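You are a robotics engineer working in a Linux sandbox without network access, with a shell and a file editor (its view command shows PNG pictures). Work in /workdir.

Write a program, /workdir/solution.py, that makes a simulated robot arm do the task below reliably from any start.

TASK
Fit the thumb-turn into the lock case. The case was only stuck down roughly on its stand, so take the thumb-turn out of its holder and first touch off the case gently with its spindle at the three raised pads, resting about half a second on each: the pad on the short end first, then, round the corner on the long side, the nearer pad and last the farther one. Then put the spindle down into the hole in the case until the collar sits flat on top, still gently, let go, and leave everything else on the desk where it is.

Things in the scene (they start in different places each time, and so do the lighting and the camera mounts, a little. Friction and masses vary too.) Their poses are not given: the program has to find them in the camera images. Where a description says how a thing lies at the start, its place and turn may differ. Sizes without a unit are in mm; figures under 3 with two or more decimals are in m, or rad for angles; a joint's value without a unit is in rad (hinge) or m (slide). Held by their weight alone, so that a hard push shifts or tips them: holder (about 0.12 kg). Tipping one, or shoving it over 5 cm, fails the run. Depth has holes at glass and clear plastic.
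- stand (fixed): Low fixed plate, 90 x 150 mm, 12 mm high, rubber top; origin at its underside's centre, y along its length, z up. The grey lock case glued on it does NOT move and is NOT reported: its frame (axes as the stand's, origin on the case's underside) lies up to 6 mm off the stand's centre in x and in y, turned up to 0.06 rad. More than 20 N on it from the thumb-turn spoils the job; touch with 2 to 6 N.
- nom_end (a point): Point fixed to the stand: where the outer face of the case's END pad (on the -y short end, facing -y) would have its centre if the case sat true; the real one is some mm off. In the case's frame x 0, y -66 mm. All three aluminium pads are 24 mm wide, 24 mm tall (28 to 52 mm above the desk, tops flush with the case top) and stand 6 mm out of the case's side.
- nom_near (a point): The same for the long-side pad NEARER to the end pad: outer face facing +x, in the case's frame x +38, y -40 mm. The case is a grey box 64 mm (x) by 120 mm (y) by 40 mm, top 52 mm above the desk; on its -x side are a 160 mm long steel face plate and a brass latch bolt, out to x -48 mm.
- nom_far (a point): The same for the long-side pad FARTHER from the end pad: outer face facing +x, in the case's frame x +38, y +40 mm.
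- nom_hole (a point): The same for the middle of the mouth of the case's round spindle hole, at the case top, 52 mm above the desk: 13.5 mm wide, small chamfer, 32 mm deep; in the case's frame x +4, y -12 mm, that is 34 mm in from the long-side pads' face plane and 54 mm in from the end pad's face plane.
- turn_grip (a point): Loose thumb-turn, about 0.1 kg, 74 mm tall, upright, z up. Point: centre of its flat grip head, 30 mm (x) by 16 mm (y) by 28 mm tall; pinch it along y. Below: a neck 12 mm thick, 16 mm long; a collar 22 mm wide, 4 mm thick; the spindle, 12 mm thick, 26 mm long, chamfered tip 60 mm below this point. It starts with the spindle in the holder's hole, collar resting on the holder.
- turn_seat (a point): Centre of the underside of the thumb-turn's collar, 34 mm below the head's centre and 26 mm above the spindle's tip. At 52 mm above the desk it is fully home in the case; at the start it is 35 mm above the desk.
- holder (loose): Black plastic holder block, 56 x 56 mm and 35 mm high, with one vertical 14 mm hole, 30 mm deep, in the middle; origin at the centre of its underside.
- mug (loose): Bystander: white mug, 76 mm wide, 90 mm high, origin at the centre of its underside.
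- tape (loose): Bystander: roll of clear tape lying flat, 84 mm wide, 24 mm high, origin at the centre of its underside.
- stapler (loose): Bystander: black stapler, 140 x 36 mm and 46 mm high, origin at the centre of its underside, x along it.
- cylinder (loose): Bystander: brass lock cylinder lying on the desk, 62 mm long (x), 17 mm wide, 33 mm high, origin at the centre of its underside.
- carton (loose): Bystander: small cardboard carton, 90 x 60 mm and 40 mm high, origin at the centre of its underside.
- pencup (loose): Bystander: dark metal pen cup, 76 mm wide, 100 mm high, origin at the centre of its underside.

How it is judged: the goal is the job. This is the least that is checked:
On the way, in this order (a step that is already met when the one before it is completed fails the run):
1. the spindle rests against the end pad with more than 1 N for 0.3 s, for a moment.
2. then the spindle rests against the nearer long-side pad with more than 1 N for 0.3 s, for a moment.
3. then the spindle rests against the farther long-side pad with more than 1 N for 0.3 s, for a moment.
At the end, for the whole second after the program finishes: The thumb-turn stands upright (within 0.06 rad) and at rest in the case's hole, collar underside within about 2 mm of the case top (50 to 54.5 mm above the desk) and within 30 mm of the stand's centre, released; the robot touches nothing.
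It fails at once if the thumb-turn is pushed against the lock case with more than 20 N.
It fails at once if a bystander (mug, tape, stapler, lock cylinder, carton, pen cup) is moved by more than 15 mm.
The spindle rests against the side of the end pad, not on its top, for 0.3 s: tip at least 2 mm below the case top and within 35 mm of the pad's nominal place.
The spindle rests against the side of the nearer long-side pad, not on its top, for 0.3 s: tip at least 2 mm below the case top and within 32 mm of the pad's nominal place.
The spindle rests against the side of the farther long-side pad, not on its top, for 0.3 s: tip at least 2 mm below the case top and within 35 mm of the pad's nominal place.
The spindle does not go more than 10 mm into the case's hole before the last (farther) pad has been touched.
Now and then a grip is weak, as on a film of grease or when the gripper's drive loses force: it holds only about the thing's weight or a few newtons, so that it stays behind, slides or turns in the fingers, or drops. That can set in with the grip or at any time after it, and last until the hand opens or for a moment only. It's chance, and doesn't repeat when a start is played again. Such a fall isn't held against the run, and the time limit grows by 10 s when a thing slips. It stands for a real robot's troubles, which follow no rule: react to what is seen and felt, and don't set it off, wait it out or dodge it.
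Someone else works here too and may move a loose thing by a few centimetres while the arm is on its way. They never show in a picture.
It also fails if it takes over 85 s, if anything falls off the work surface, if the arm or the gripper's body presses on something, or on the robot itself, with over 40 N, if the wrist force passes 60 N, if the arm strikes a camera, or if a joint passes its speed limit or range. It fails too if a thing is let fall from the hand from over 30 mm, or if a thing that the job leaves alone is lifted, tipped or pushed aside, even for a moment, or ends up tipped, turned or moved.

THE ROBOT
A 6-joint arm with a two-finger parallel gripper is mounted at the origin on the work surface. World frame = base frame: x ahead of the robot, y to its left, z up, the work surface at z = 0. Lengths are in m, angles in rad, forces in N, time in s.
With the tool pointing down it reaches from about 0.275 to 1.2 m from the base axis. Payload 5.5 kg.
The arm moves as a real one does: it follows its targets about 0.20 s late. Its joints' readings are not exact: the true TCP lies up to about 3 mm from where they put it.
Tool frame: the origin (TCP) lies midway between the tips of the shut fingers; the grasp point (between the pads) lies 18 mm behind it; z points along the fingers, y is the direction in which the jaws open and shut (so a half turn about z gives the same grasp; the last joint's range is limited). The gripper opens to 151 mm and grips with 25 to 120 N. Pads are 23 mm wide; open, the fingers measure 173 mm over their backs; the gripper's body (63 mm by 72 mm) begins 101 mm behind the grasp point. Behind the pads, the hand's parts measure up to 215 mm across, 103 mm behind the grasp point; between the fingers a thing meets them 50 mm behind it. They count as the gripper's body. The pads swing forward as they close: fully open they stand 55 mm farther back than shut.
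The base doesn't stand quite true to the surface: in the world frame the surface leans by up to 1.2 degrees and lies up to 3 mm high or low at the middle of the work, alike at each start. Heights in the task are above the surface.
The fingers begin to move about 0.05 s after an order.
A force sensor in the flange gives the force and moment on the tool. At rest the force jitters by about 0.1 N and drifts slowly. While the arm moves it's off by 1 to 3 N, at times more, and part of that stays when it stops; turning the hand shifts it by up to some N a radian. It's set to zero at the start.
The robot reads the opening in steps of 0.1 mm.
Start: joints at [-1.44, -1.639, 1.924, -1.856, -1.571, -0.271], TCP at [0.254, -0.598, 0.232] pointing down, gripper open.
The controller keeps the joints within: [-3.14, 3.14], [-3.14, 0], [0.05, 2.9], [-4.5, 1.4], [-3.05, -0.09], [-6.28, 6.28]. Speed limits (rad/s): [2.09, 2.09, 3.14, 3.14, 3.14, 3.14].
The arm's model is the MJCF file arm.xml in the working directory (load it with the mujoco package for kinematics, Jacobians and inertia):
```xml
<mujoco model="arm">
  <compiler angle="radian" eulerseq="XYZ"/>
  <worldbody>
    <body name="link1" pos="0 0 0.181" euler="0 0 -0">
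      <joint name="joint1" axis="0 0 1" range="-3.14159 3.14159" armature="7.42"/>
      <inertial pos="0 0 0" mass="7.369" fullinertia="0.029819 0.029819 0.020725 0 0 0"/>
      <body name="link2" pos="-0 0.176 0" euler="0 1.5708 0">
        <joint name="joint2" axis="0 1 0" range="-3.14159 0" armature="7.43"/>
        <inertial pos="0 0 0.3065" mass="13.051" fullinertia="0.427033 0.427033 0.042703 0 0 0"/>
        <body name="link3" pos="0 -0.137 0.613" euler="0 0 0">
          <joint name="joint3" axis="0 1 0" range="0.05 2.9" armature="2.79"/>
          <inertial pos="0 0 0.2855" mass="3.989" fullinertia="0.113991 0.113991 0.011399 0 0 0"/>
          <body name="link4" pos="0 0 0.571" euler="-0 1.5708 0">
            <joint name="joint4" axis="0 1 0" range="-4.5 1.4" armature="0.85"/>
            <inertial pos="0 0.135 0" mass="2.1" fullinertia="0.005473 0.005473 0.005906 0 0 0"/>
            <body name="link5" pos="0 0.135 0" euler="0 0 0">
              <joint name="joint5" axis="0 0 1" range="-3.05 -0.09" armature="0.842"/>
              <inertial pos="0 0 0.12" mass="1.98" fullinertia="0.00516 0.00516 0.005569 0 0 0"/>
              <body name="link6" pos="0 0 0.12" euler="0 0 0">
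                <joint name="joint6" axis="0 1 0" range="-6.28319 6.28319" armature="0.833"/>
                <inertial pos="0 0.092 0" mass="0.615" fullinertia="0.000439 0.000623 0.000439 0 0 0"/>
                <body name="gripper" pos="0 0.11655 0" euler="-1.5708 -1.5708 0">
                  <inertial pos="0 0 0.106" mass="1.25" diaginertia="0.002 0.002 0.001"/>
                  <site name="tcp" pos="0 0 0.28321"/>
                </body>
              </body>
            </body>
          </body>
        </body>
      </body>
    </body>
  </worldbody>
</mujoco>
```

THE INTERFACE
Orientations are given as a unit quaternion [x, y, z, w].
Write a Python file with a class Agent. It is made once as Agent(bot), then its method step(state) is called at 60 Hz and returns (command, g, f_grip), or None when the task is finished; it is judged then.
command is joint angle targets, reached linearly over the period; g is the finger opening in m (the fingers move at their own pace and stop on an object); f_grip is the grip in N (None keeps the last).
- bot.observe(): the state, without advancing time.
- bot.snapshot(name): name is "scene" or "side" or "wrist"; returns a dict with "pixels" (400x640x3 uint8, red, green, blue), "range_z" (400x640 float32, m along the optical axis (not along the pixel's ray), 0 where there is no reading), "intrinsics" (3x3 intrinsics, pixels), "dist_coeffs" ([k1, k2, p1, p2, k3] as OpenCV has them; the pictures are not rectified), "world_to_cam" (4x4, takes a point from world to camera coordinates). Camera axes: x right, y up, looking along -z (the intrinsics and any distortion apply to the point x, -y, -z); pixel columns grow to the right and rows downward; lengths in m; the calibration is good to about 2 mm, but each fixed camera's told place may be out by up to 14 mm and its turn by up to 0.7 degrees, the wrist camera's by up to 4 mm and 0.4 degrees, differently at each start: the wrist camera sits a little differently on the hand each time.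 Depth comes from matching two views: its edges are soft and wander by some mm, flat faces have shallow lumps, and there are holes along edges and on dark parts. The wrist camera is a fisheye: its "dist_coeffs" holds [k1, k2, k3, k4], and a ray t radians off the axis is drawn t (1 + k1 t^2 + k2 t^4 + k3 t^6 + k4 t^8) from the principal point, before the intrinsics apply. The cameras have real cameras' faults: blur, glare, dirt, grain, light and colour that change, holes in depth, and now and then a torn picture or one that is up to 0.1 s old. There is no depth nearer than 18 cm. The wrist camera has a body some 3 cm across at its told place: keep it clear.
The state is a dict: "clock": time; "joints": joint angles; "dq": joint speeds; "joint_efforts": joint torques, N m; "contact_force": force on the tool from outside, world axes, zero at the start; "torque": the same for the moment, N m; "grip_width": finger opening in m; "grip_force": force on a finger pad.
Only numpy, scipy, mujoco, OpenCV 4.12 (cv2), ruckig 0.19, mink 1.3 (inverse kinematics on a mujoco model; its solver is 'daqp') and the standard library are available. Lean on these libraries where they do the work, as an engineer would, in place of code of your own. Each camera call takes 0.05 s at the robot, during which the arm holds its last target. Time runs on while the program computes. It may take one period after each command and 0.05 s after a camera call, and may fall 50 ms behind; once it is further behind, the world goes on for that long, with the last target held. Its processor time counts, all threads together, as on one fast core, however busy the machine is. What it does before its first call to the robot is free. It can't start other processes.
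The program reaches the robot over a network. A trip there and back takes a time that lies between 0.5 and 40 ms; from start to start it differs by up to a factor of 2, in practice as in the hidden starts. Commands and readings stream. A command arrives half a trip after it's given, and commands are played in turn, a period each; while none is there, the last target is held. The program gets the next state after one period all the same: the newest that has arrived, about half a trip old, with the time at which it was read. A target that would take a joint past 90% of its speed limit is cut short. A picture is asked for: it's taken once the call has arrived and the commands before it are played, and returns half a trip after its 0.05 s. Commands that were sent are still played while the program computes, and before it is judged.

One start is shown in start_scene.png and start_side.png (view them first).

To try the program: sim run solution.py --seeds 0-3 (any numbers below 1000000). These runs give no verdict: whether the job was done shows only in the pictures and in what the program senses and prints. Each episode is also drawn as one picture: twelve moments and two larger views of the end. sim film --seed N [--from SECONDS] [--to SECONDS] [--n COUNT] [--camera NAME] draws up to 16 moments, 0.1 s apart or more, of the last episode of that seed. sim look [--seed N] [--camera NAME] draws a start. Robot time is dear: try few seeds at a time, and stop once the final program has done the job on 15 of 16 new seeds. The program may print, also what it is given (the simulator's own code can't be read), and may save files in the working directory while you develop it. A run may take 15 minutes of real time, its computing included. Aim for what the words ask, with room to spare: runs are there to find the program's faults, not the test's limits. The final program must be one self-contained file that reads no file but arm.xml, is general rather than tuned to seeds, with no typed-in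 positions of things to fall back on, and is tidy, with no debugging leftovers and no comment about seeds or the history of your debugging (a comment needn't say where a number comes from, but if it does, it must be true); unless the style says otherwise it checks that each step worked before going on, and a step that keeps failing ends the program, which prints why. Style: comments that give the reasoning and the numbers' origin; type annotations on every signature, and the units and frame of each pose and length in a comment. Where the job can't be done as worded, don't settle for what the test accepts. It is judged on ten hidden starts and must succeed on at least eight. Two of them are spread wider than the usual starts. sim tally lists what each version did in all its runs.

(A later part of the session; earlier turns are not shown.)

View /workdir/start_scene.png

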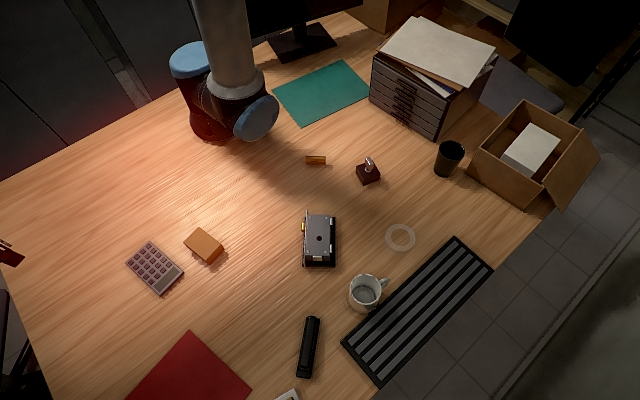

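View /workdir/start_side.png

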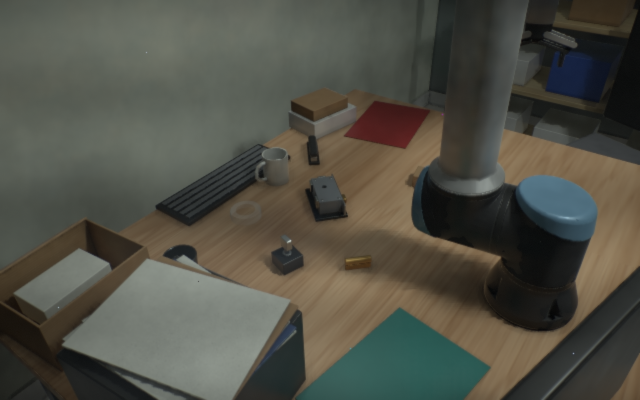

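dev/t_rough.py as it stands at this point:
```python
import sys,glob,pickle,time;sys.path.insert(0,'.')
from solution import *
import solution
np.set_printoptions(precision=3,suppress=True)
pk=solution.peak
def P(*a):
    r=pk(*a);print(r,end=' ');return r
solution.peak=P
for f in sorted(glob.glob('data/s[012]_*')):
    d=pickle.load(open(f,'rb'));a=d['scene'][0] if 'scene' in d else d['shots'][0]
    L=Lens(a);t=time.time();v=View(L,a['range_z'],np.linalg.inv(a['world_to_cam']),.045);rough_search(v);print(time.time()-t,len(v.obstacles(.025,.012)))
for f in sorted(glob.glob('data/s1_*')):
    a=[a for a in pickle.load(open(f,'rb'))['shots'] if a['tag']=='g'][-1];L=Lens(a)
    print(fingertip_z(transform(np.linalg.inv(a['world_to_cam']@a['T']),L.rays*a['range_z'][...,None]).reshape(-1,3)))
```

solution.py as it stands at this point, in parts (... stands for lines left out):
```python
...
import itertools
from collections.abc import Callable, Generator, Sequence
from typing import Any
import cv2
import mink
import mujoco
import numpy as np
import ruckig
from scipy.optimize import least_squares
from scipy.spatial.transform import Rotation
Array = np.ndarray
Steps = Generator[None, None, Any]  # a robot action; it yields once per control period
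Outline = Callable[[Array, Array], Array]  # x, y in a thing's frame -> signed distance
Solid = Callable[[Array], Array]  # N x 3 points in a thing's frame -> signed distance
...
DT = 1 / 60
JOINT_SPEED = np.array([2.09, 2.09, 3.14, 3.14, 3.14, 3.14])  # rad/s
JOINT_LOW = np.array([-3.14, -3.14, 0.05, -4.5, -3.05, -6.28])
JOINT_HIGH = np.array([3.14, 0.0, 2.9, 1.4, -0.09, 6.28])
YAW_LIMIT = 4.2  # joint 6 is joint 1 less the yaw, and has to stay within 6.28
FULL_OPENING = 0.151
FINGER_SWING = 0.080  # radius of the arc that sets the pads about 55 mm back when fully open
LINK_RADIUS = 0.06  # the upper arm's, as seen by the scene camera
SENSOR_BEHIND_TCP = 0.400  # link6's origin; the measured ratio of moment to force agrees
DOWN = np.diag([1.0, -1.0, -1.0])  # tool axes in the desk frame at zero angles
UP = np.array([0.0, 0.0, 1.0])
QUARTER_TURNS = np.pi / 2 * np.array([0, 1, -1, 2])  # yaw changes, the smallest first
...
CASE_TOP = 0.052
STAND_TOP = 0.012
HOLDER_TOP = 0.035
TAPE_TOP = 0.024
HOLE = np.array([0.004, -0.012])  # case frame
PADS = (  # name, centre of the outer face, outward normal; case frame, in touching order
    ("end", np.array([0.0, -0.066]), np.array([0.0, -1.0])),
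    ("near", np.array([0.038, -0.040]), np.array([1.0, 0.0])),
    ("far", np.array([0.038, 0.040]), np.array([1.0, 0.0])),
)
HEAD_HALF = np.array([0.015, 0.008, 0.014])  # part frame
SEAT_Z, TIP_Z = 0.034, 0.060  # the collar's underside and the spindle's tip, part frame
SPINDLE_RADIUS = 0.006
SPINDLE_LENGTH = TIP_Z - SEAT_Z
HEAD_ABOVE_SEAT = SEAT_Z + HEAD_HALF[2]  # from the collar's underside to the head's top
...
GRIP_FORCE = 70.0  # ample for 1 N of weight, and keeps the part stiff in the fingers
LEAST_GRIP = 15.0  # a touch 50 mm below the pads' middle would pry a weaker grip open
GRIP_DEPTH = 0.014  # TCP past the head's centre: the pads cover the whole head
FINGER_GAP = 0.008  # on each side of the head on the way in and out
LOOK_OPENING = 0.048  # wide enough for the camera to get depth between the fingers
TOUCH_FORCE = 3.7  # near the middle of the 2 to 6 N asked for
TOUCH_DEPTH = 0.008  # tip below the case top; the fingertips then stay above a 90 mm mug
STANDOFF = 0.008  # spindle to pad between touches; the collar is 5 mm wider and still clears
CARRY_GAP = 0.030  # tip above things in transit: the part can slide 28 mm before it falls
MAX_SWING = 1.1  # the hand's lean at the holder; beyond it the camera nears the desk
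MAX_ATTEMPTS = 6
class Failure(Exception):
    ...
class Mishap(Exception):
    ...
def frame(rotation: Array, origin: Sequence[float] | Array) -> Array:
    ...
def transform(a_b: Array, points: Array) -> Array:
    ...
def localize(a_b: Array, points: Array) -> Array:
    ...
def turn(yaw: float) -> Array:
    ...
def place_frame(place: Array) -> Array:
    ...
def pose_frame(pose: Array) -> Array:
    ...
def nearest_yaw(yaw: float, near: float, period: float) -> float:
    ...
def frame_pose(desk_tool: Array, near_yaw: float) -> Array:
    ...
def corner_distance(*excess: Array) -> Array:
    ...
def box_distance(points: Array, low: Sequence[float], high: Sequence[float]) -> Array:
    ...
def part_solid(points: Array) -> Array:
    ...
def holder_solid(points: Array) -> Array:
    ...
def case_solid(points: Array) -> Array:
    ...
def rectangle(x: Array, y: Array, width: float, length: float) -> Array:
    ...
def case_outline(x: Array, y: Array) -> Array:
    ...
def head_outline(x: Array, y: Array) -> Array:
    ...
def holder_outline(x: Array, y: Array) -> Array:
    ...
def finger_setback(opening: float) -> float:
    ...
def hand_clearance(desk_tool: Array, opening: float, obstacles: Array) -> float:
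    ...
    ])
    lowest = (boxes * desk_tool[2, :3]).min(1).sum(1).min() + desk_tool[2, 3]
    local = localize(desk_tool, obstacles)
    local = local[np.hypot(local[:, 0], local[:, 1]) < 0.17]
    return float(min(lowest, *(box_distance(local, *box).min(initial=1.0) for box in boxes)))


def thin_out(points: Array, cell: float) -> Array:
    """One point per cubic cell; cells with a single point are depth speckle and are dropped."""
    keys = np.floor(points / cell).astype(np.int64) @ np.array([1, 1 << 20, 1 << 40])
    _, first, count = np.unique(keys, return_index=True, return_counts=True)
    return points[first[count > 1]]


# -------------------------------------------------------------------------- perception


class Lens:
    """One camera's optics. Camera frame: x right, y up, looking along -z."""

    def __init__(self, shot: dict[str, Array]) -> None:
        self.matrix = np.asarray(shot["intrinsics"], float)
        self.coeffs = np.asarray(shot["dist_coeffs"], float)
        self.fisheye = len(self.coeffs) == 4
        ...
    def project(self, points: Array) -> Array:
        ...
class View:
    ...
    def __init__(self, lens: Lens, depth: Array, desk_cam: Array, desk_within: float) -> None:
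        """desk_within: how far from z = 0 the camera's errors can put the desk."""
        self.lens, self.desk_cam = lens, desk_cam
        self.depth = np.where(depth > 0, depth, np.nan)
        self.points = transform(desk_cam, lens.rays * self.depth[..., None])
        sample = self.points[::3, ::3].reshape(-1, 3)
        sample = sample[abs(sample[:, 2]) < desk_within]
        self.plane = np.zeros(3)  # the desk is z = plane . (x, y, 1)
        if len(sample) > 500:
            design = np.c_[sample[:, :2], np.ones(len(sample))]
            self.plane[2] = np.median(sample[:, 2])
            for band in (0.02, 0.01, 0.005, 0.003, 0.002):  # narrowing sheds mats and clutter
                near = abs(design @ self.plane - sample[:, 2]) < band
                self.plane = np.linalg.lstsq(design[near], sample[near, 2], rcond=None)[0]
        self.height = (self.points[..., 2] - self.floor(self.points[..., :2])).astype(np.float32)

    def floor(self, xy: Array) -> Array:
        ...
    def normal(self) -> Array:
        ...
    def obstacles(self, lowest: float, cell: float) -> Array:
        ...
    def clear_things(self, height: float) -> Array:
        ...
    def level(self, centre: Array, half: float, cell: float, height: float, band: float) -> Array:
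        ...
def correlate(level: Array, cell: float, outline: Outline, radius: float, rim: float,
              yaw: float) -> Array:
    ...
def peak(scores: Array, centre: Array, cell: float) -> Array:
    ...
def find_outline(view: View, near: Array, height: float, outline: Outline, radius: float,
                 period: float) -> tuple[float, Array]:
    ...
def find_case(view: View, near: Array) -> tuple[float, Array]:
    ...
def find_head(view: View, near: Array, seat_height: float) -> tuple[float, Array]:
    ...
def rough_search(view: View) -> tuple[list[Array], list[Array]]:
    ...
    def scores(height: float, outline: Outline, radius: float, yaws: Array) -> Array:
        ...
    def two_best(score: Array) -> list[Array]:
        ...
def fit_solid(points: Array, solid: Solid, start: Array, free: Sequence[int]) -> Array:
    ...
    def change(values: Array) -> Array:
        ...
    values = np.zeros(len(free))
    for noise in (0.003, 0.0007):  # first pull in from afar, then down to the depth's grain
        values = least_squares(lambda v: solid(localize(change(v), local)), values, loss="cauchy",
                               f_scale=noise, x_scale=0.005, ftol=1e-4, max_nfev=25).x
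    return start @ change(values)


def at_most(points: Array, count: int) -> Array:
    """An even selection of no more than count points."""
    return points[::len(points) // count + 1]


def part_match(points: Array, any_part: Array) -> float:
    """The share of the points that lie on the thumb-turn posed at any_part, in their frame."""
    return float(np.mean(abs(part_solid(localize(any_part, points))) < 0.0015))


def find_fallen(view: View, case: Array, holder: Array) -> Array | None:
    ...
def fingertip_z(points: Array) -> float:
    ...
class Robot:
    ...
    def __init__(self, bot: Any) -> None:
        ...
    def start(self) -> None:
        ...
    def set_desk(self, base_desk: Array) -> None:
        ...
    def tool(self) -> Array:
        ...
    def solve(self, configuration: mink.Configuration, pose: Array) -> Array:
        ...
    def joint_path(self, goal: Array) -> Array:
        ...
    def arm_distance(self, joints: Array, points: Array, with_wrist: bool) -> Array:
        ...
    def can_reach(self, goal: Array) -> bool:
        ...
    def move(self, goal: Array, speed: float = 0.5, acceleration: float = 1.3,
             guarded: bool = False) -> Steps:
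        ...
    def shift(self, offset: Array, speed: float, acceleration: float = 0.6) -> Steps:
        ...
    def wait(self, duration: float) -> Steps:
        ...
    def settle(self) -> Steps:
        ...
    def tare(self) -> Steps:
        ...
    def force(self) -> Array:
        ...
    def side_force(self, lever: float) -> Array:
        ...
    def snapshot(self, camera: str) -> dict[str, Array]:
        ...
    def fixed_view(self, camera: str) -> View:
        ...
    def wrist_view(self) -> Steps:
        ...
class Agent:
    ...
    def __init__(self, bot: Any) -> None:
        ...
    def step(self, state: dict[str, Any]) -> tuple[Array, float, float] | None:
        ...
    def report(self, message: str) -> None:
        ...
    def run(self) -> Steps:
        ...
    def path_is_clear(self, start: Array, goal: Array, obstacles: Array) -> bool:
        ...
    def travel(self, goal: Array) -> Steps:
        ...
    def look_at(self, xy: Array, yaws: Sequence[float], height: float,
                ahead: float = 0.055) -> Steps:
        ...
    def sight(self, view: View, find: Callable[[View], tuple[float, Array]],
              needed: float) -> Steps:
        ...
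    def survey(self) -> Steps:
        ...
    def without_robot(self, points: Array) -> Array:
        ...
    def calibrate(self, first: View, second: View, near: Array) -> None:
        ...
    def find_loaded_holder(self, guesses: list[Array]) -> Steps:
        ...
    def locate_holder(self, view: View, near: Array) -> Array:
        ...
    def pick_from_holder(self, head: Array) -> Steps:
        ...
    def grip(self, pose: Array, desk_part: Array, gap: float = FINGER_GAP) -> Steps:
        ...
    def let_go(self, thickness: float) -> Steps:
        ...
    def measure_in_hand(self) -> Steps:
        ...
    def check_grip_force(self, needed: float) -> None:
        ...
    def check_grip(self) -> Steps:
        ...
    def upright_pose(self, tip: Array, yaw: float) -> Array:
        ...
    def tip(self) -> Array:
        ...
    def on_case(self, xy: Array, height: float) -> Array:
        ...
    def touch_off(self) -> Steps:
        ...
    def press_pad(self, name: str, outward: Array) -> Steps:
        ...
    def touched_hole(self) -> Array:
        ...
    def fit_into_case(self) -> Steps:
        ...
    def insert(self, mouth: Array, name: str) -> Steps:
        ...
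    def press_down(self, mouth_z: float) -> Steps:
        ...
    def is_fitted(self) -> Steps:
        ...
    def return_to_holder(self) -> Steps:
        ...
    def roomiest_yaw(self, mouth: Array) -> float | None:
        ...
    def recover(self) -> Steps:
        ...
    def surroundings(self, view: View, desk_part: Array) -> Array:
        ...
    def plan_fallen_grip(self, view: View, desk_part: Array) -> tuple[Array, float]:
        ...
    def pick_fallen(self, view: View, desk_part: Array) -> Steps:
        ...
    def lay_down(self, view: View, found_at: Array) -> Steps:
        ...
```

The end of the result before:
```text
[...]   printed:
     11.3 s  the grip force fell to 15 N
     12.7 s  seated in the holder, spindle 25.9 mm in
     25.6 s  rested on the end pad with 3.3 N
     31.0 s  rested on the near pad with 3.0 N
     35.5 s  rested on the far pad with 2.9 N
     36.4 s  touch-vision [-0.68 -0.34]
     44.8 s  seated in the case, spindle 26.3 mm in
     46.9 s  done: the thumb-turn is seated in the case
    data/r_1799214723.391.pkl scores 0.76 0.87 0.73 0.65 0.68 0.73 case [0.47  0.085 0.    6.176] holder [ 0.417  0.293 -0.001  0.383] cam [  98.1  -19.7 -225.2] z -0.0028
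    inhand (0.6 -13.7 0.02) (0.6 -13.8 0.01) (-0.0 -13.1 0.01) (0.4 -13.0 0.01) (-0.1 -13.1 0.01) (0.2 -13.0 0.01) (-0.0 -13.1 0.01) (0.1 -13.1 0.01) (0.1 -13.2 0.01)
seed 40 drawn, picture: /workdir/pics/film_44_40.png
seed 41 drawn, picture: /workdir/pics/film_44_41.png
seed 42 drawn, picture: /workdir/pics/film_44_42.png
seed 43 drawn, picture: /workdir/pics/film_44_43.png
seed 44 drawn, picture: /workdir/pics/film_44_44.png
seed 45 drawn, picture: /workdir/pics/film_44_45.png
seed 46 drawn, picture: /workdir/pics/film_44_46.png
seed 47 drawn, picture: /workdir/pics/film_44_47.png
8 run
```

```bash
cd /workdir; wc -l solution.py; grep -n "^class \|^def \|    def " solution.py | awk -F'[ (]+' '{print $2,$3}' | sort | uniq -d; cat > dev/t_cal.py <<'E'
import sys,glob,pickle,time;sys.path.insert(0,'.')
from solution import *
import solution
np.set_printoptions(precision=4,suppress=True,linewidth=150)
fc=solution.find_case
def F(v,n):
    r=fc(v,n);print('  ',r,v.plane);return r
solution.find_case=F
D=pickle.load(open(sys.argv[1],'rb'));A=Agent(None);R=A.robot;S=D['shots'][3:5];R.tool_cam=S[0]['tool_cam'].copy()
V=[View(Lens(a),a['range_z'],a['tool']@a['tool_cam'],.018) for a in S]
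g=rough_search(View(Lens(D['shots'][1]),D['shots'][1]['range_z'],np.linalg.inv(D['shots'][1]['world_to_cam']),.045))[0][0]
p=[F(v,g)[1] for v in V]
r=[]
for a,v in zip(S,V):
    r.append(np.vstack([a['pixels'][...,::-1],cv2.applyColorMap(np.clip(np.nan_to_num(v.height+.01)/.08*255,0,255).astype('u1'),cv2.COLORMAP_TURBO)]))
cv2.imwrite('pics/a.png',np.hstack(r))
A.calibrate(*V,p[0])
E
python dev/t_cal.py data/r_1799214654.271.pkl
```

View /workdir/pics/a.png

```text
1390 solution.py
def __init__
   (0.7427956461906433, array([0.6521, 0.0933, 0.0004, 0.4134])) [ 0.     -0.0025  0.0006]
   (0.8327241539955139, array([0.6539, 0.0983, 0.0004, 0.4073])) [ 0.0056 -0.0154 -0.0018]
   (0.7324196696281433, array([ 0.6531,  0.0908, -0.0041,  0.4076])) [ 0.0002 -0.0002 -0.0042]
   (0.265255331993103, array([ 0.6402,  0.1067, -0.0007,  0.0972])) [ 0.0192 -0.0117 -0.0117]
Traceback (most recent call last):
  File "/workdir/dev/t_cal.py", line 17, in <module>
    A.calibrate(*V,p[0])
    ~~~~~~~~~~~^^^^^^^^^
  File "/workdir/solution.py", line 853, in calibrate
    raise Failure("the two views of the lock case disagree")
solution.Failure: the two views of the lock case disagree
```

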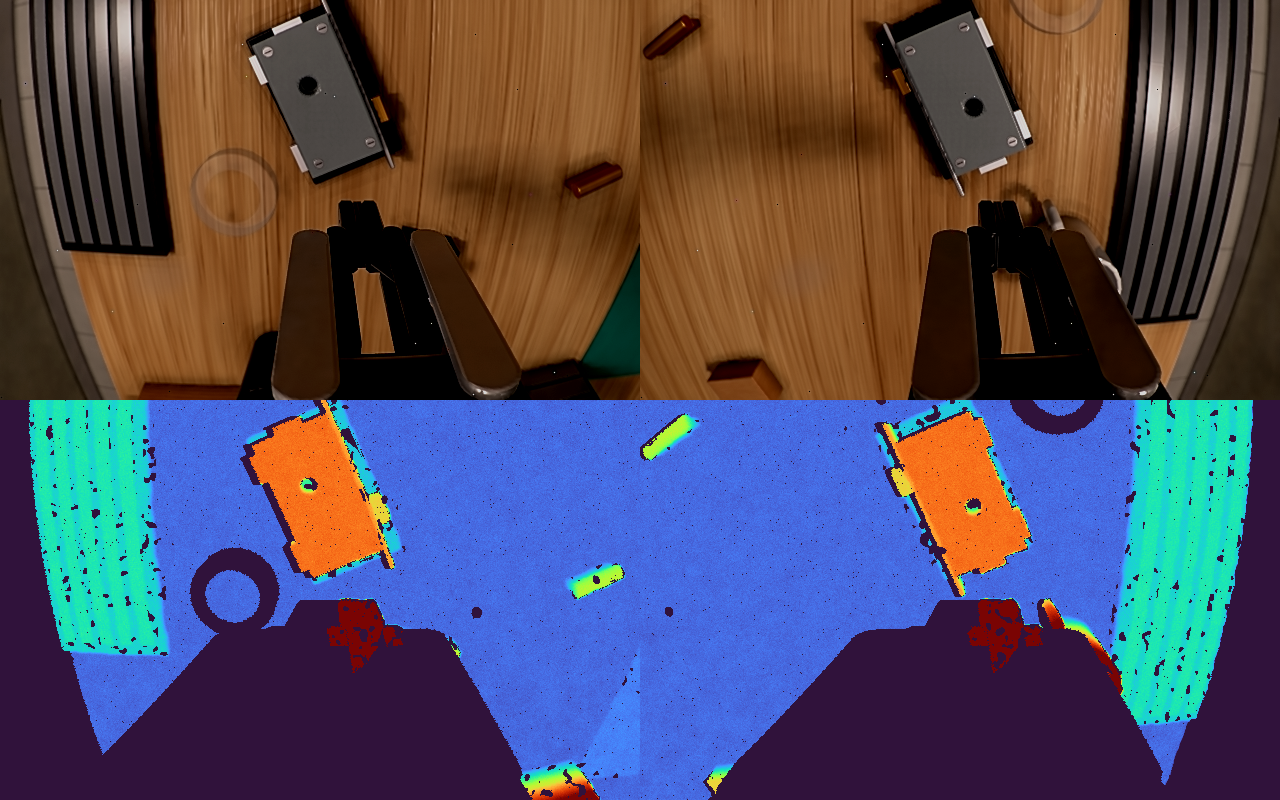

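```bash
cd /workdir; cat dev/ed.py - > /tmp/e.py <<'E'
between("        sample = self.points[::3, ::3]","        self.height =",'''        sample = self.points[::3, ::3].reshape(-1, 3)
        sample = sample[abs(sample[:, 2]) < desk_within]
        # The desk is z = plane . (x, y, 1). Depth noise grows with the camera's distance.
        self.plane = fit_plane(sample, 0.004 * desk_cam[2, 3]) if len(sample) > 500 else np.zeros(3)
''')
rep("class Lens:",'''def fit_plane(points: Array, band: float) -> Array:
    """(a, b, c) of the near-level plane z = a x + b y + c with the most points within band.

    Sampling consensus, because a keyboard or a mat can fill much of a view.
    """
    design, z = np.c_[points[:, :2], np.ones(len(points))], points[:, 2]
    triples = np.random.default_rng(0).integers(len(points), size=(200, 3))
    planes = (np.linalg.pinv(design[triples]) @ z[triples][..., None])[..., 0]
    support = (abs(at_most(design, 1500) @ planes.T - at_most(z, 1500)[:, None]) < band).sum(0)
    level = np.hypot(planes[:, 0], planes[:, 1]) < 0.05  # desk and camera lean 0.035 at most
    plane = planes[(support * level).argmax()]
    for _ in range(3):
        near = abs(design @ plane - z) < band
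        plane = np.linalg.lstsq(design[near], z[near], rcond=None)[0]
    return plane


class Lens:''')
i=s.index("def at_most(");j=s.index("def part_match(");blk=s[i:j];s=s[:i]+s[j:]
rep("def thin_out(",blk+"def thin_out(")
save()
E
python /tmp/e.py; python dev/t_cal.py data/r_1799214654.271.pkl; python dev/t_rough.py | cut -c1-100; python - <<'E'
import sys,glob,pickle,time
from solution import *
W=None;r=[]
for f in sorted(glob.glob('data/r_*'))[-26:]:
    for a in pickle.load(open(f,'rb'))['shots'][5:]:
        W=W or Lens(a);v=View(W,a['range_z'],a['tool']@a['tool_cam'],.018);r.append([*v.plane[:2],v.floor(a['tool'][:2,3])])
r=np.array(r);print(len(r),np.percentile(r,[0,1,50,99,100],axis=0).round(4))
E
```

```bash
cd /workdir; sed -n 530,1080p solution.py
```

```text
   (0.7418916821479797, array([0.6521, 0.0935, 0.0004, 0.4092])) [ 0.0002 -0.0028  0.0006]
   (0.8319776654243469, array([0.6541, 0.0984, 0.0003, 0.4094])) [ 0.0055 -0.0154 -0.0017]
   (0.7319077253341675, array([ 0.6531,  0.0908, -0.0041,  0.4116])) [-0.      0.     -0.0041]
   (0.8341478109359741, array([ 0.6532,  0.0999, -0.0041,  0.4085])) [ 0.      0.     -0.0041]
[ 0.825  0.549 -0.099] [0.474 0.625 0.424] [1.609 0.45  0.144] [0.877 0.875 0.495] 0.104105949401855
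[ 0.914  0.493 -0.115] [0.491 0.62  0.442] [1.672 0.492 0.18 ] [ 0.902  0.72  -0.011] 0.100760459899
[ 0.922  0.624 -0.072] [0.453 0.659 0.41 ] [1.444 0.607 0.166] [0.929 0.87  0.476] 0.106845378875732
[ 0.896  0.618 -0.064] [0.467 0.644 0.42 ] [1.611 0.593 0.118] [0.895 0.878 0.481] 0.099472999572753
[ 0.799  0.457 -0.   ] [0.36  0.482 0.057] [1.72  0.409 0.234] [1.014 0.707 0.004] 0.105817556381225
[ 0.825  0.549 -0.099] [0.474 0.625 0.424] [1.609 0.45  0.144] [0.877 0.875 0.495] 0.099314928054809
[ 0.914  0.493 -0.115] [0.491 0.62  0.442] [1.672 0.492 0.18 ] [ 0.902  0.72  -0.011] 0.099865198135
[0.882 0.546 0.023] [0.439 0.66  0.429] [1.675 0.621 0.29 ] [0.904 0.525 0.475] 0.09864449501037598 
[ 0.872  0.617 -0.071] [0.444 0.657 0.423] [1.484 0.574 0.379] [ 0.947  0.042 -0.07 ] 0.103069305419
[ 0.944  0.6   -0.022] [0.46  0.645 0.398] [1.701 0.405 0.226] [0.888 0.523 0.466] 0.100615739822387
[ 0.847  0.654 -0.111] [0.42 0.68 0.4 ] [1.636 0.538 0.262] [0.905 0.756 0.044] 0.10477519035339355 
[ 0.843  0.534 -0.054] [0.379 0.692 0.425] [1.545 0.626 0.348] [ 0.854  0.728 -0.038] 0.102058410644
[0.877 0.54  0.1  ] [0.479 0.628 0.484] [1.632 0.599 0.323] [ 0.868  0.716 -0.021] 0.109144687652587
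0.0017224080267558553
0.000971929824561406
-0.0018070175438596476
0.0023776435045317233
-0.004442622950819671
312 [[-0.0087 -0.0123 -0.0028]
 [-0.0079 -0.0102 -0.0023]
 [-0.0003 -0.0001 -0.0004]
 [ 0.005   0.0097  0.0006]
 [ 0.0055  0.0106  0.0007]]
```

```text
        self.scratch.update(self.state["joints"])
        base_tool = self.scratch.get_transform_frame_to_world("tcp", "site").as_matrix()
        return np.linalg.inv(self.base_desk) @ base_tool

    def solve(self, configuration: mink.Configuration, pose: Array) -> Array:
        """Move the configuration to a nearby pose and return its joint angles."""
        self.task.set_target(mink.SE3.from_matrix(self.base_desk @ pose_frame(pose)))
        for _ in range(2):
            step = mink.solve_ik(configuration, [self.task], 1.0, "daqp", 1e-7, limits=[])
            configuration.integrate_inplace(step, 1.0)
        return configuration.q

    def joint_path(self, goal: Array) -> Array:
        """Joint angles at 11 even points of the straight line to a pose."""
        self.scratch.update(self.commanded.q)
        return np.array([self.solve(self.scratch, p) for p in np.linspace(self.pose, goal, 11)])

    def arm_distance(self, joints: Array, points: Array, with_wrist: bool) -> Array:
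        """Distance from N x 3 base-frame points to the centre lines of the arm's links."""
        self.scratch.update(joints)
        body = self.scratch.data.body
        top, shoulder, elbow, *wrist = (body(f"link{i}").xpos for i in range(1, 7))
        upper_end = shoulder + 0.613 * body("link2").xmat.reshape(3, 3)[:, 2]  # from arm.xml
        links = [(np.zeros(3), top), (top, shoulder), (shoulder, upper_end), (elbow, wrist[0])]
        if with_wrist:
            links += [(wrist[0], wrist[1]), (wrist[1], wrist[2])]
        distances = []
        for a, b in links:
            along = np.clip((points - a) @ (b - a) / np.sum((b - a) ** 2), 0, 1)
            distances.append(np.linalg.norm(points - a - along[:, None] * (b - a), axis=1))
        return np.min(distances, 0)

    def can_reach(self, goal: Array) -> bool:
        """Whether the arm gets to a pose within its range, clear of itself and of tall things.

        Close to the base the upper arm leans backwards, towards whatever stands behind it.
        """
        path = self.joint_path(goal)
        if np.any(path < JOINT_LOW + 0.1) or np.any(path > JOINT_HIGH - 0.1):
            return False
        if np.abs(np.diff(path, axis=0)).max() > 0.7:  # near a singularity
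            return False
        # A leaning hand has other yaws to choose from, so it need not use that space at all.
        if np.abs(goal[4:]).max() > 0.3 and path[:, 1].min() < min(path[0, 1] - 0.05, -1.95):
            return False
        hand = np.array([[0, 0, 0], [0, 0, -0.14], [0, 0, -0.28], self.tool_cam[:3, 3]])
        for joints, pose in zip(path[1:], np.linspace(self.pose, goal, len(path))[1:]):
            own = transform(self.base_desk @ pose_frame(pose), hand)
            if self.arm_distance(joints, own, False).min() < 2 * LINK_RADIUS + 0.02:
                return False
            close = self.arm_distance(joints, self.tall_things, True) < LINK_RADIUS + 0.015
            if close.sum() > 3:  # a few stray points are depth noise
                return False
        return True

    def move(self, goal: Array, speed: float = 0.5, acceleration: float = 1.3,
             guarded: bool = False) -> Steps:
        """Go straight to a pose. A guarded move backs off and raises Mishap on contact."""
        origin, span = self.pose.copy(), goal - self.pose
        length = max(np.linalg.norm(span[:3]), 1e-6)
        angle = max(np.linalg.norm(span[3:]), 1e-6)
        rate = min(speed / length, 2.2 / angle)  # of the path's share, 1/s
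        if length > 0.1 or angle > 0.3:
            joint_slope = 10 * np.abs(np.diff(self.joint_path(goal), axis=0)).max(0) + 1e-6
            rate = min(rate, (0.72 * JOINT_SPEED / joint_slope).min())  # targets are cut at 90%
        ramp = min(acceleration / length, 5.0 / angle)
        rate, ramp = min(rate, 20.0), min(ramp, 200.0)  # keeps tiny moves well conditioned
        limits, profile = ruckig.InputParameter(1), ruckig.Trajectory(1)
        limits.current_position, limits.target_position = [0.0], [1.0]
        limits.max_velocity, limits.max_acceleration, limits.max_jerk = [rate], [ramp], [10 * ramp]
        ruckig.Ruckig(1).calculate(limits, profile)
        free_force = self.state["contact_force"]
        for time in np.arange(DT, profile.duration + DT, DT):
            self.pose = origin + span * profile.at_time(min(time, profile.duration))[0][0]
            yield
            # Moving puts the reading off by up to 3 N, at times more.
            if guarded and np.linalg.norm(self.state["contact_force"] - free_force) > 7.0:
                self.pose[:3] = self.tool()[:3, 3] - 0.003 * span[:3] / length
                yield from self.move(origin, 0.1)
                raise Mishap("the hand met something on its way in")

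    def shift(self, offset: Array, speed: float, acceleration: float = 0.6) -> Steps:
        """Move by a desk-frame offset without turning."""
        yield from self.move(self.pose + np.r_[offset, 0, 0, 0], speed, acceleration)

    def wait(self, duration: float) -> Steps:
        """Hold the commanded pose."""
        for _ in range(round(duration / DT)):
            yield

    def settle(self) -> Steps:
        """Wait for the lagging arm to arrive, then 0.1 s more, as pictures can be that old."""
        for _ in range(round(0.6 / DT)):
            error = np.abs(self.tool() - pose_frame(self.pose))
            if error[:3, 3].max() < 0.0004 and error[:3, :3].max() < 0.002:
                break
            yield
        yield from self.wait(0.1)

    def tare(self) -> Steps:
        """Zero the force sensor at rest; every move and turn leaves an offset in it."""
        yield from self.settle()
        readings = []
        for _ in range(10):
            readings.append(np.r_[self.state["contact_force"], self.state["torque"]])
            yield
        self.zero = np.mean(readings, 0)

    def force(self) -> Array:
        """The force on the tool since the last tare, desk axes."""
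        return (self.state["contact_force"] - self.zero[:3]) @ self.base_desk[:3, :3]

    def side_force(self, lever: float) -> Array:
        """The level force (desk x, y) acting `lever` below the sensor, from its moment.

        At this lever the moment resolves force about ten times finer than the force reading.
        """
        moment = (self.state["torque"] - self.zero[3:]) @ self.base_desk[:3, :3]
        return np.array([-moment[1], moment[0]]) / lever

    def snapshot(self, camera: str) -> dict[str, Array]:
        """Take a picture, and learn the camera's lens the first time."""
        shot = self.bot.snapshot(camera)
        if camera not in self.lenses:
            self.lenses[camera] = Lens(shot)
        return shot

    def fixed_view(self, camera: str) -> View:
        """The view from the scene or side camera."""
        shot = self.snapshot(camera)
        desk_cam = np.linalg.inv(shot["world_to_cam"] @ self.base_desk)
        return View(self.lenses[camera], shot["range_z"], desk_cam, 0.045)

    def wrist_view(self) -> Steps:
        """Come to rest and return the wrist camera's View."""
        yield from self.settle()
        depth = self.snapshot("wrist")["range_z"]
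        return View(self.lenses["wrist"], depth, self.tool() @ self.tool_cam, 0.018)


# --------------------------------------------------------------------------------- job


class Agent:
    """The job, written as a generator that step() advances once per control period."""

    def __init__(self, bot: Any) -> None:
        self.robot = Robot(bot)
        self.script = self.run()
        self.case = np.zeros(4)  # place
        self.holder = np.zeros(4)  # place
        self.obstacles = np.empty((0, 3))  # desk frame, from a fixed camera
        self.tool_part: Array | None = None  # set while the thumb-turn is held
        self.gripped_at = np.eye(4)  # tool_part just after the grip
        self.last_held = np.zeros(3)  # where the thumb-turn last was, desk frame
        self.contacts: list[Array] = []  # the spindle's axis at each pad touched, desk xy

    def step(self, state: dict[str, Any]) -> tuple[Array, float, float] | None:
        """Joint targets, finger opening and grip force, or None when the job has ended."""
        robot = self.robot
        robot.state = state
        try:
            # The head is 16 mm thick, less about 4 mm that the pads give.
            if self.tool_part is not None and state["grip_width"] < 0.007:
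                self.last_held, self.tool_part = robot.tool()[:3, 3], None
                self.script.throw(Mishap("the thumb-turn left the fingers"))
            else:
                next(self.script)
        except StopIteration:
            return None
        except Failure as reason:
            self.report(f"stopped: {reason}")
            return None
        return robot.solve(robot.commanded, robot.pose), robot.opening, GRIP_FORCE

    def report(self, message: str) -> None:
        """Print a message with the robot's time."""
        print(f"{self.robot.state['clock']:5.1f} s  {message}")

    def run(self) -> Steps:
        """Survey, then grip, touch off and fit, starting over from the grip after a mishap."""
        holder_guesses = yield from self.survey()
        head = yield from self.find_loaded_holder(holder_guesses)
        for _ in range(MAX_ATTEMPTS):
            try:
                if self.tool_part is not None:
                    yield from self.return_to_holder()
                if head is None:
                    head = yield from self.recover()
                if head is not None:
                    yield from self.pick_from_holder(head)
                    yield from self.touch_off()
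                    yield from self.fit_into_case()
                if (yield from self.is_fitted()):
                    self.report("done: the thumb-turn is seated in the case")
                    return
                self.report("the thumb-turn is not seated")
            except Mishap as mishap:
                self.report(str(mishap))
            head = None
        raise Failure(f"the thumb-turn was not fitted in {MAX_ATTEMPTS} attempts")

    # Getting about

    def path_is_clear(self, start: Array, goal: Array, obstacles: Array) -> bool:
        """Whether the hand and what it holds clear everything between two poses."""
        robot = self.robot
        opening = max(robot.opening, robot.state["grip_width"])
        span = np.linalg.norm(goal[:3] - start[:3]) + 0.1 * np.linalg.norm(goal[3:] - start[3:])
        for pose in np.linspace(start, goal, 2 + int(span / 0.03)):
            desk_tool = pose_frame(pose)
            if hand_clearance(desk_tool, opening, obstacles) < 0.018:  # the map is good to 1 cm
                return False
            if self.tool_part is not None:
                tip = transform(desk_tool @ self.tool_part, TIP_Z * UP)
                # Wide enough to allow for a thing moved a few centimetres since it was mapped.
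                below = np.linalg.norm(obstacles[:, :2] - tip[:2], axis=1) < 0.065
                if tip[2] < obstacles[below, 2].max(initial=0.0) + CARRY_GAP - 0.008:
                    return False
        return True

    def travel(self, goal: Array) -> Steps:
        """Go to a pose: straight if that is clear, otherwise over the lowest clear level."""
        robot = self.robot
        ends = np.array([robot.pose[:2], goal[:2]])
        xy = self.obstacles[:, :2]
        nearby = self.obstacles[np.all((xy > ends.min(0) - 0.4) & (xy < ends.max(0) + 0.4), 1)]
        # Soft accelerations add little to the load on the grip.
        pace = (0.5, 1.3) if self.tool_part is None else (0.4, 0.7)
        for level in np.arange(min(robot.pose[2], goal[2]), 0.45, 0.015):
            start, end = robot.pose.copy(), goal.copy()
            start[2], end[2] = max(start[2], level), max(end[2], level)
            if self.path_is_clear(start, end, nearby):
                for pose in (start, end, goal):
                    if not np.allclose(pose, robot.pose):
                        yield from robot.move(pose, *pace)
                return
        raise Failure("no clear way over the things on the desk")

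    def look_at(self, xy: Array, yaws: Sequence[float], height: float,
                ahead: float = 0.055) -> Steps:
        """Return a View of a desk-frame point, from the first of the yaws that can be reached.

        The point is `ahead` of the TCP, so that the camera looks down on it past the fingers.
        """
        robot = self.robot
        beside = -robot.tool_cam[1, 3]  # the camera's offset; tool y is reversed seen from above
        outward = xy[:2] / np.linalg.norm(xy[:2])
        # Standing farther from the base gives the upper arm room, and the view is wide enough.
        for extra, yaw in itertools.product((0.0, 0.03, 0.06), yaws):
            tcp = xy[:2] - turn(yaw) @ [ahead, beside] + extra * outward
            pose = np.r_[tcp, height, nearest_yaw(yaw, yaw, 2 * np.pi), 0, 0]
            while not self.path_is_clear(pose, pose, self.obstacles):
                pose[2] += 0.015
            if robot.can_reach(pose):
                break
        yield from self.travel(pose)
        return (yield from robot.wrist_view())

    def sight(self, view: View, find: Callable[[View], tuple[float, Array]],
              needed: float) -> Steps:
        """Return (View, place) if find scores well, or None; a bad picture gets two retakes."""
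        for retakes_left in (2, 1, 0):
            score, place = find(view)
            if score > needed:
                return view, place
            if retakes_left:
                view = yield from self.robot.wrist_view()
        return None

    # Survey

    def survey(self) -> Steps:
        """Locate the case, calibrate, map obstacles; return guesses at the holder's desk xy."""
        robot = self.robot
        robot.start()
        robot.opening = 0.0  # the shut fingertips serve as a calibration mark
        overview = robot.fixed_view("scene")
        case_guesses, holder_guesses = rough_search(overview)
        self.obstacles = self.without_robot(overview.obstacles(0.025, 0.012))
        # The side camera adds what stands behind the robot. Anything lower than 0.12 m is
        # a matter for the hand only.
        both = np.r_[self.obstacles, self.without_robot(robot.fixed_view("side").obstacles(0.12, 0.02))]
        robot.tall_things = both[both[:, 2] > 0.12]
        self.obstacles = self.obstacles[self.obstacles[:, 2] < 0.35]  # the rest is stray depth
        yield
        for guess in case_guesses:
            # With the camera on the right first, the half turn passes the far side of the hand.
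            view = yield from self.look_at(guess, [-np.pi / 2], 0.16)
            first = yield from self.sight(view, lambda v: find_case(v, guess), 0.55)
            if first is not None:
                break
        else:
            raise Failure("the lock case was not found")
        view = yield from self.look_at(first[1], [np.pi / 2], robot.pose[2])
        second = yield from self.sight(view, lambda v: find_case(v, first[1]), 0.55)
        if second is None:
            raise Failure("the lock case was not recognised from the second side")
        self.calibrate(first[0], second[0], first[1])
        fixed_camera_error = guess - self.case[:2]
        self.obstacles[:, :2] -= fixed_camera_error
        return [xy - fixed_camera_error for xy in holder_guesses]

    def without_robot(self, points: Array) -> Array:
        """Those of N x 3 base-frame points that are not on the arm or on the raised hand."""
        robot = self.robot
        from_hand = np.linalg.norm(points[:, :2] - robot.pose[:2], axis=1)
        on_hand = (from_hand < 0.2) & (points[:, 2] > 0.15)
        on_arm = robot.arm_distance(robot.state["joints"], points, True) < 0.15
        return points[~on_hand & ~on_arm & (np.linalg.norm(points, axis=1) < 1.3)]

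    def calibrate(self, first: View, second: View, near: Array) -> None:
        """Correct the camera mount, set the desk frame and place the case.

        A mount error turns with the hand, so two views half a turn apart err in opposite
        directions: their mean is the truth, and half their difference is the error.
        """
        robot = self.robot
        views = (first, second)
        tools = [view.desk_cam @ np.linalg.inv(robot.tool_cam) for view in views]  # base_tool
        normal = first.normal() + second.normal()
        normal /= np.linalg.norm(normal)
        tilt_error = np.cross(second.normal(), normal) @ tools[1][:3, :3]  # tool frame
        robot.tool_cam[:3, :3] = cv2.Rodrigues(tilt_error)[0] @ robot.tool_cam[:3, :3]
        robot.tool_cam[2, 3] -= np.mean([
            fingertip_z(transform(robot.tool_cam, view.lens.rays * view.depth[..., None])
                        .reshape(-1, 3)) for view in views])

        base_desk = frame(cv2.Rodrigues(np.cross(UP, normal))[0], np.zeros(3))
        tools = [np.linalg.inv(base_desk) @ tool for tool in tools]  # now desk_tool
        places = [find_case(View(view.lens, view.depth, tool @ robot.tool_cam, 0.035), near)[1]
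                  for view, tool in zip(views, tools)]
        places[1][3] += 2 * np.pi * round((places[0][3] - places[1][3]) / (2 * np.pi))
        error = (places[1] - places[0]) / 2
        if np.linalg.norm(error[:2]) > 0.009 or abs(error[3]) > 0.04:  # the mount allows 6 mm
            raise Failure("the two views of the lock case disagree")
        robot.tool_cam[:2, 3] -= error[:2] @ tools[1][:2, :2]
        self.case = (places[0] + places[1]) / 2
        base_desk[:3, 3], self.case[2] = self.case[2] * normal, 0.0
        robot.set_desk(base_desk)

    def find_loaded_holder(self, guesses: list[Array]) -> Steps:
        """Return the place of the thumb-turn in its holder, trying each desk xy in turn."""
        self.robot.opening = LOOK_OPENING
        for guess in guesses:
            for ahead in (0.055, 0.095):  # it may have been moved to where the fingers hide it
                # With the camera towards the base, the arm stays stretched out.
                view = yield from self.look_at(guess, [np.pi], 0.15, ahead)
                found = yield from self.sight(view, lambda v: find_head(v, guess, HOLDER_TOP), 0.45)
                if found is not None:
                    self.holder = self.locate_holder(*found)
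                    self.last_held = found[1][:3]
                    # The head is about to leave, so it is no longer an obstacle.
                    above = np.linalg.norm(self.obstacles[:, :2] - guess, axis=1) < 0.03
                    self.obstacles[above, 2] = np.minimum(self.obstacles[above, 2], HOLDER_TOP)
                    return found[1]
        raise Failure("the thumb-turn was not found in its holder")

    def locate_holder(self, view: View, near: Array) -> Array:
        """The holder's place, looked for near a place; near itself if it cannot be made out."""
        score, place = find_outline(view, near, HOLDER_TOP, holder_outline, 0.050, np.pi / 2)
        points = view.points[view.height > 0.004]
        points = points[holder_solid(localize(place_frame(place), points)) < 0.008]
        if score < 0.3 or len(points) < 200:
            return near.copy()
        # Seen from straight above, only the outline fixes the place; from aslant, the sides do.
        sight_line = view.desk_cam[:3, 3] - place[:3]
        if np.linalg.norm(sight_line[:2]) < 0.5 * sight_line[2]:
            return place
        fit = fit_solid(at_most(points, 800), holder_solid, place_frame(place), (0, 1, 2, 5))
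        return np.r_[fit[:3, 3], np.arctan2(fit[1, 0], fit[0, 0])]

    # Holding the thumb-turn

    def pick_from_holder(self, head: Array) -> Steps:
        """Grip the thumb-turn standing at this place and draw it straight out."""
        robot = self.robot
        robot.opening = LOOK_OPENING
        yaw = nearest_yaw(head[3], robot.pose[3], np.pi)
        for _ in range(4):  # look again from just above until it is where it was expected
            # 22 mm over the head, which also keeps the fingers above the 100 mm pen cup.
            above = np.r_[head[:2], head[2] + HOLDER_TOP + HEAD_ABOVE_SEAT + 0.022, yaw, 0, 0]
            yield from robot.move(above)
            view = yield from robot.wrist_view()
            found = yield from self.sight(view, lambda v: find_head(v, head, HOLDER_TOP), 0.45)
            if found is None:
                raise Mishap("the thumb-turn is no longer where it was seen")
            moved, head = np.linalg.norm(found[1][:2] - head[:2]), found[1]
            yaw = nearest_yaw(head[3], yaw, np.pi)
            if moved < 0.004:
                break
            self.report(f"the thumb-turn has been moved by {1000 * moved:.0f} mm")
        else:
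            raise Failure("the thumb-turn does not stay in one place")
        desk_part = pose_frame(np.r_[head[:2], head[2] + HOLDER_TOP + SEAT_Z, yaw, 0, 0])
        # Seen aslant, the outline is drawn towards the camera; the head's end face corrects that.
        view = found[0]
        points = view.points[view.height > HOLDER_TOP + 0.015]
        points = points[part_solid(localize(desk_part, points)) < 0.003]
        desk_part = fit_solid(at_most(points, 500), part_solid, desk_part, (0, 2))
        centre = desk_part[:3, 3]
        self.holder[:3] = centre - (HOLDER_TOP + SEAT_Z) * UP
        yield from self.grip(np.r_[centre - GRIP_DEPTH * UP, yaw, 0, 0], desk_part)
        for _ in robot.shift((SPINDLE_LENGTH + CARRY_GAP) * UP, 0.10, 0.4):
            self.check_grip_force(0.6 * GRIP_FORCE)  # here a fresh grip costs only seconds
            yield
        yield from self.check_grip()

    def grip(self, pose: Array, desk_part: Array, gap: float = FINGER_GAP) -> Steps:
        """Move in to a pose, `gap` beside the head at desk_part, close and check the opening."""
        robot = self.robot
        tool_part = np.linalg.inv(pose_frame(pose)) @ desk_part
        thickness = 2 * abs(tool_part[1, :3]) @ HEAD_HALF
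        robot.opening = thickness + 2 * gap
        yield from robot.move(pose, 0.045, 0.5, guarded=True)
        yield from robot.settle()
        # Squeezing drives the pads about 1 mm forward, and snapping shut jolts what is below.
        # So the fingers close gradually, and the hand yields that much as they squeeze.
        for opening in np.arange(robot.opening, thickness - 0.008, -0.04 * DT):
            robot.opening = opening
            if opening < thickness + 0.006:
                robot.pose[:3] -= 0.003 * DT * pose_frame(pose)[:3, 2]
            yield
        robot.opening = 0.0
        yield from robot.wait(0.2)
        width = robot.state["grip_width"]
        if not thickness - 0.007 < width < thickness + 0.003:
            yield from self.let_go(thickness)
            raise Mishap(f"the fingers closed to {1000 * width:.0f} mm, which is not the head")
        self.tool_part = self.gripped_at = tool_part

    def let_go(self, thickness: float) -> Steps:
        """Open around a head of this thickness and back away along the fingers."""
        robot = self.robot
        self.last_held, self.tool_part = robot.pose[:3].copy(), None
        robot.opening = thickness + 2 * FINGER_GAP
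        yield from robot.wait(0.35)
        if robot.state["grip_width"] < thickness + FINGER_GAP:
            yield from robot.wait(0.7)
        if robot.state["grip_width"] < thickness + FINGER_GAP:
            raise Failure("the fingers did not open")
        yield from robot.shift(-0.05 * pose_frame(robot.pose)[:3, 2], 0.15, 1.0)

    def measure_in_hand(self) -> Steps:
        """Update tool_part from a wrist picture, and return that View.

        Between flat pads the head can only slide in tool x and z and turn about tool y.
        """
        robot = self.robot
        for _ in range(3):
            view = yield from robot.wrist_view()
            desk_tool = view.desk_cam @ np.linalg.inv(robot.tool_cam)
            pinch = int(abs(self.tool_part[1, :3]).argmax())  # the part's axis along tool y
            seen = view.points[view.height > 0.004]
            local = localize(desk_tool, seen)
            between = ((abs(local[:, 1]) < HEAD_HALF[pinch] - 0.003)
                       & (np.hypot(local[:, 0], local[:, 2]) < 0.075) & (local[:, 2] > -0.045))
            seen = seen[between]
            seen = seen[(case_solid(localize(place_frame(self.case), seen)) > 0.003)
                        & (holder_solid(localize(place_frame(self.holder), seen)) > 0.003)]
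            if len(seen) < 100:
                continue
            points = at_most(localize(desk_tool, seen), 700)
            free = (1 - pinch, 2, 3 + pinch)
            fit = fit_solid(points, part_solid, self.tool_part, free)
            if part_match(points, fit) < 0.8:  # it may have moved too far for a local fit
                few = at_most(points, 100)
                starts = [frame(cv2.Rodrigues(np.array([0, pitch, 0.0]))[0] @ fit[:3, :3], (x, 0, z))
                          for pitch in np.arange(-0.9, 0.91, 0.15)
                          for x in np.arange(-0.012, 0.013, 0.006)
                          for z in np.arange(-0.026, 0.013, 0.004)]
                start = min(starts, key=lambda s: abs(part_solid(localize(s, few))).mean())
                fit = max(fit, fit_solid(points, part_solid, start, free),
                          key=lambda candidate: part_match(points, candidate))
            on_pads = abs(fit[0, 3]) < 0.025 and -0.040 < fit[2, 3] < 0.020
            if on_pads and part_match(points, fit) > 0.6:
                self.tool_part = fit
                return view
        self.report("the thumb-turn cannot be made out in the fingers; keeping its last pose")
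        return view

    def check_grip_force(self, needed: float) -> None:
        """Raise Mishap if the fingers press with less than `needed`."""
        if self.robot.state["grip_force"] < needed:
            raise Mishap(f"the grip force fell to {self.robot.state['grip_force']:.0f} N")

    def check_grip(self) -> Steps:
        """Raise Mishap if the grip is too weak for a touch or the part has moved much in it."""
        yield from self.measure_in_hand()
        self.check_grip_force(LEAST_GRIP)
        slide = np.linalg.norm(self.tool_part[:3, 3] - self.gripped_at[:3, 3])
        tilt = np.arccos(np.clip(self.tool_part[:3, 2] @ self.gripped_at[:3, 2], -1, 1))
        if slide > 0.006 or tilt > 0.12:  # anything less is made up for by upright_pose
            raise Mishap(f"the thumb-turn slid {1000 * slide:.0f} mm and turned {tilt:.2f} rad")

    def upright_pose(self, tip: Array, yaw: float) -> Array:
        """The pose at this yaw that holds the thumb-turn upright, its tip at a desk-frame point."""
        pose = np.array([0, 0, 0, yaw, np.arctan2(self.tool_part[0, 2], self.tool_part[2, 2]), 0])
        pose[:3] = tip - transform(pose_frame(pose) @ self.tool_part, TIP_Z * UP)
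        return pose

    def tip(self) -> Array:
        """The spindle's tip, desk frame, from the joint readings."""
        return transform(self.robot.tool() @ self.tool_part, TIP_Z * UP)

    # Touching off

    def on_case(self, xy: Array, height: float) -> Array:
        """A case-frame point in the desk frame."""
        return transform(place_frame(self.case), np.r_[xy, height])

    def touch_off(self) -> Steps:
        """Touch the pads that remain, and correct the case's place from the three contacts.

        The hand turns so that each pad pushes along the pinch. In that direction the fingers
        centre the spindle, so a contact is exact and stays valid after a fresh grip.
        """
        robot = self.robot
        level = CASE_TOP - TOUCH_DEPTH
        beside_case = False
        for name, face, normal in PADS[len(self.contacts):]:
            outward = turn(self.case[3]) @ normal
            yaw = nearest_yaw(np.arctan2(outward[1], outward[0]) + np.pi / 2, robot.pose[3], np.pi)
            standoff = face + (SPINDLE_RADIUS + STANDOFF) * normal
            if not beside_case:
                yield from self.travel(
                    self.upright_pose(self.on_case(standoff, CASE_TOP + CARRY_GAP), yaw))
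                yield from self.check_grip()
            elif name == "near":  # round the corner, where the two standoff lines cross
                corner = np.array([standoff[0], PADS[0][1][1] - SPINDLE_RADIUS - STANDOFF])
                yield from robot.move(self.upright_pose(
                    self.on_case(corner, level), (robot.pose[3] + yaw) / 2), 0.15, 0.7, True)
            yield from robot.move(self.upright_pose(self.on_case(standoff, level), yaw),
                                  0.15 if beside_case else 0.06, 0.6, guarded=True)
            if beside_case:
                yield from self.check_grip()
            beside_case = True
            for _ in range(2):
                # The cameras place a pad to about 1 mm; the last 3 mm are felt for.
                start = face + (SPINDLE_RADIUS + 0.003) * normal
                yield from robot.move(self.upright_pose(self.on_case(start, level), yaw), 0.03, 0.4)
                contact = yield from self.press_pad(name, outward)
                if contact is not None:
                    self.contacts.append(contact)
                yield from robot.move(self.upright_pose(self.on_case(standoff, level), yaw), 0.05)
                if contact is not None:
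                    break
                yield from self.check_grip()
            else:
                raise Mishap(f"the {name} pad could not be touched")
        if beside_case:
```

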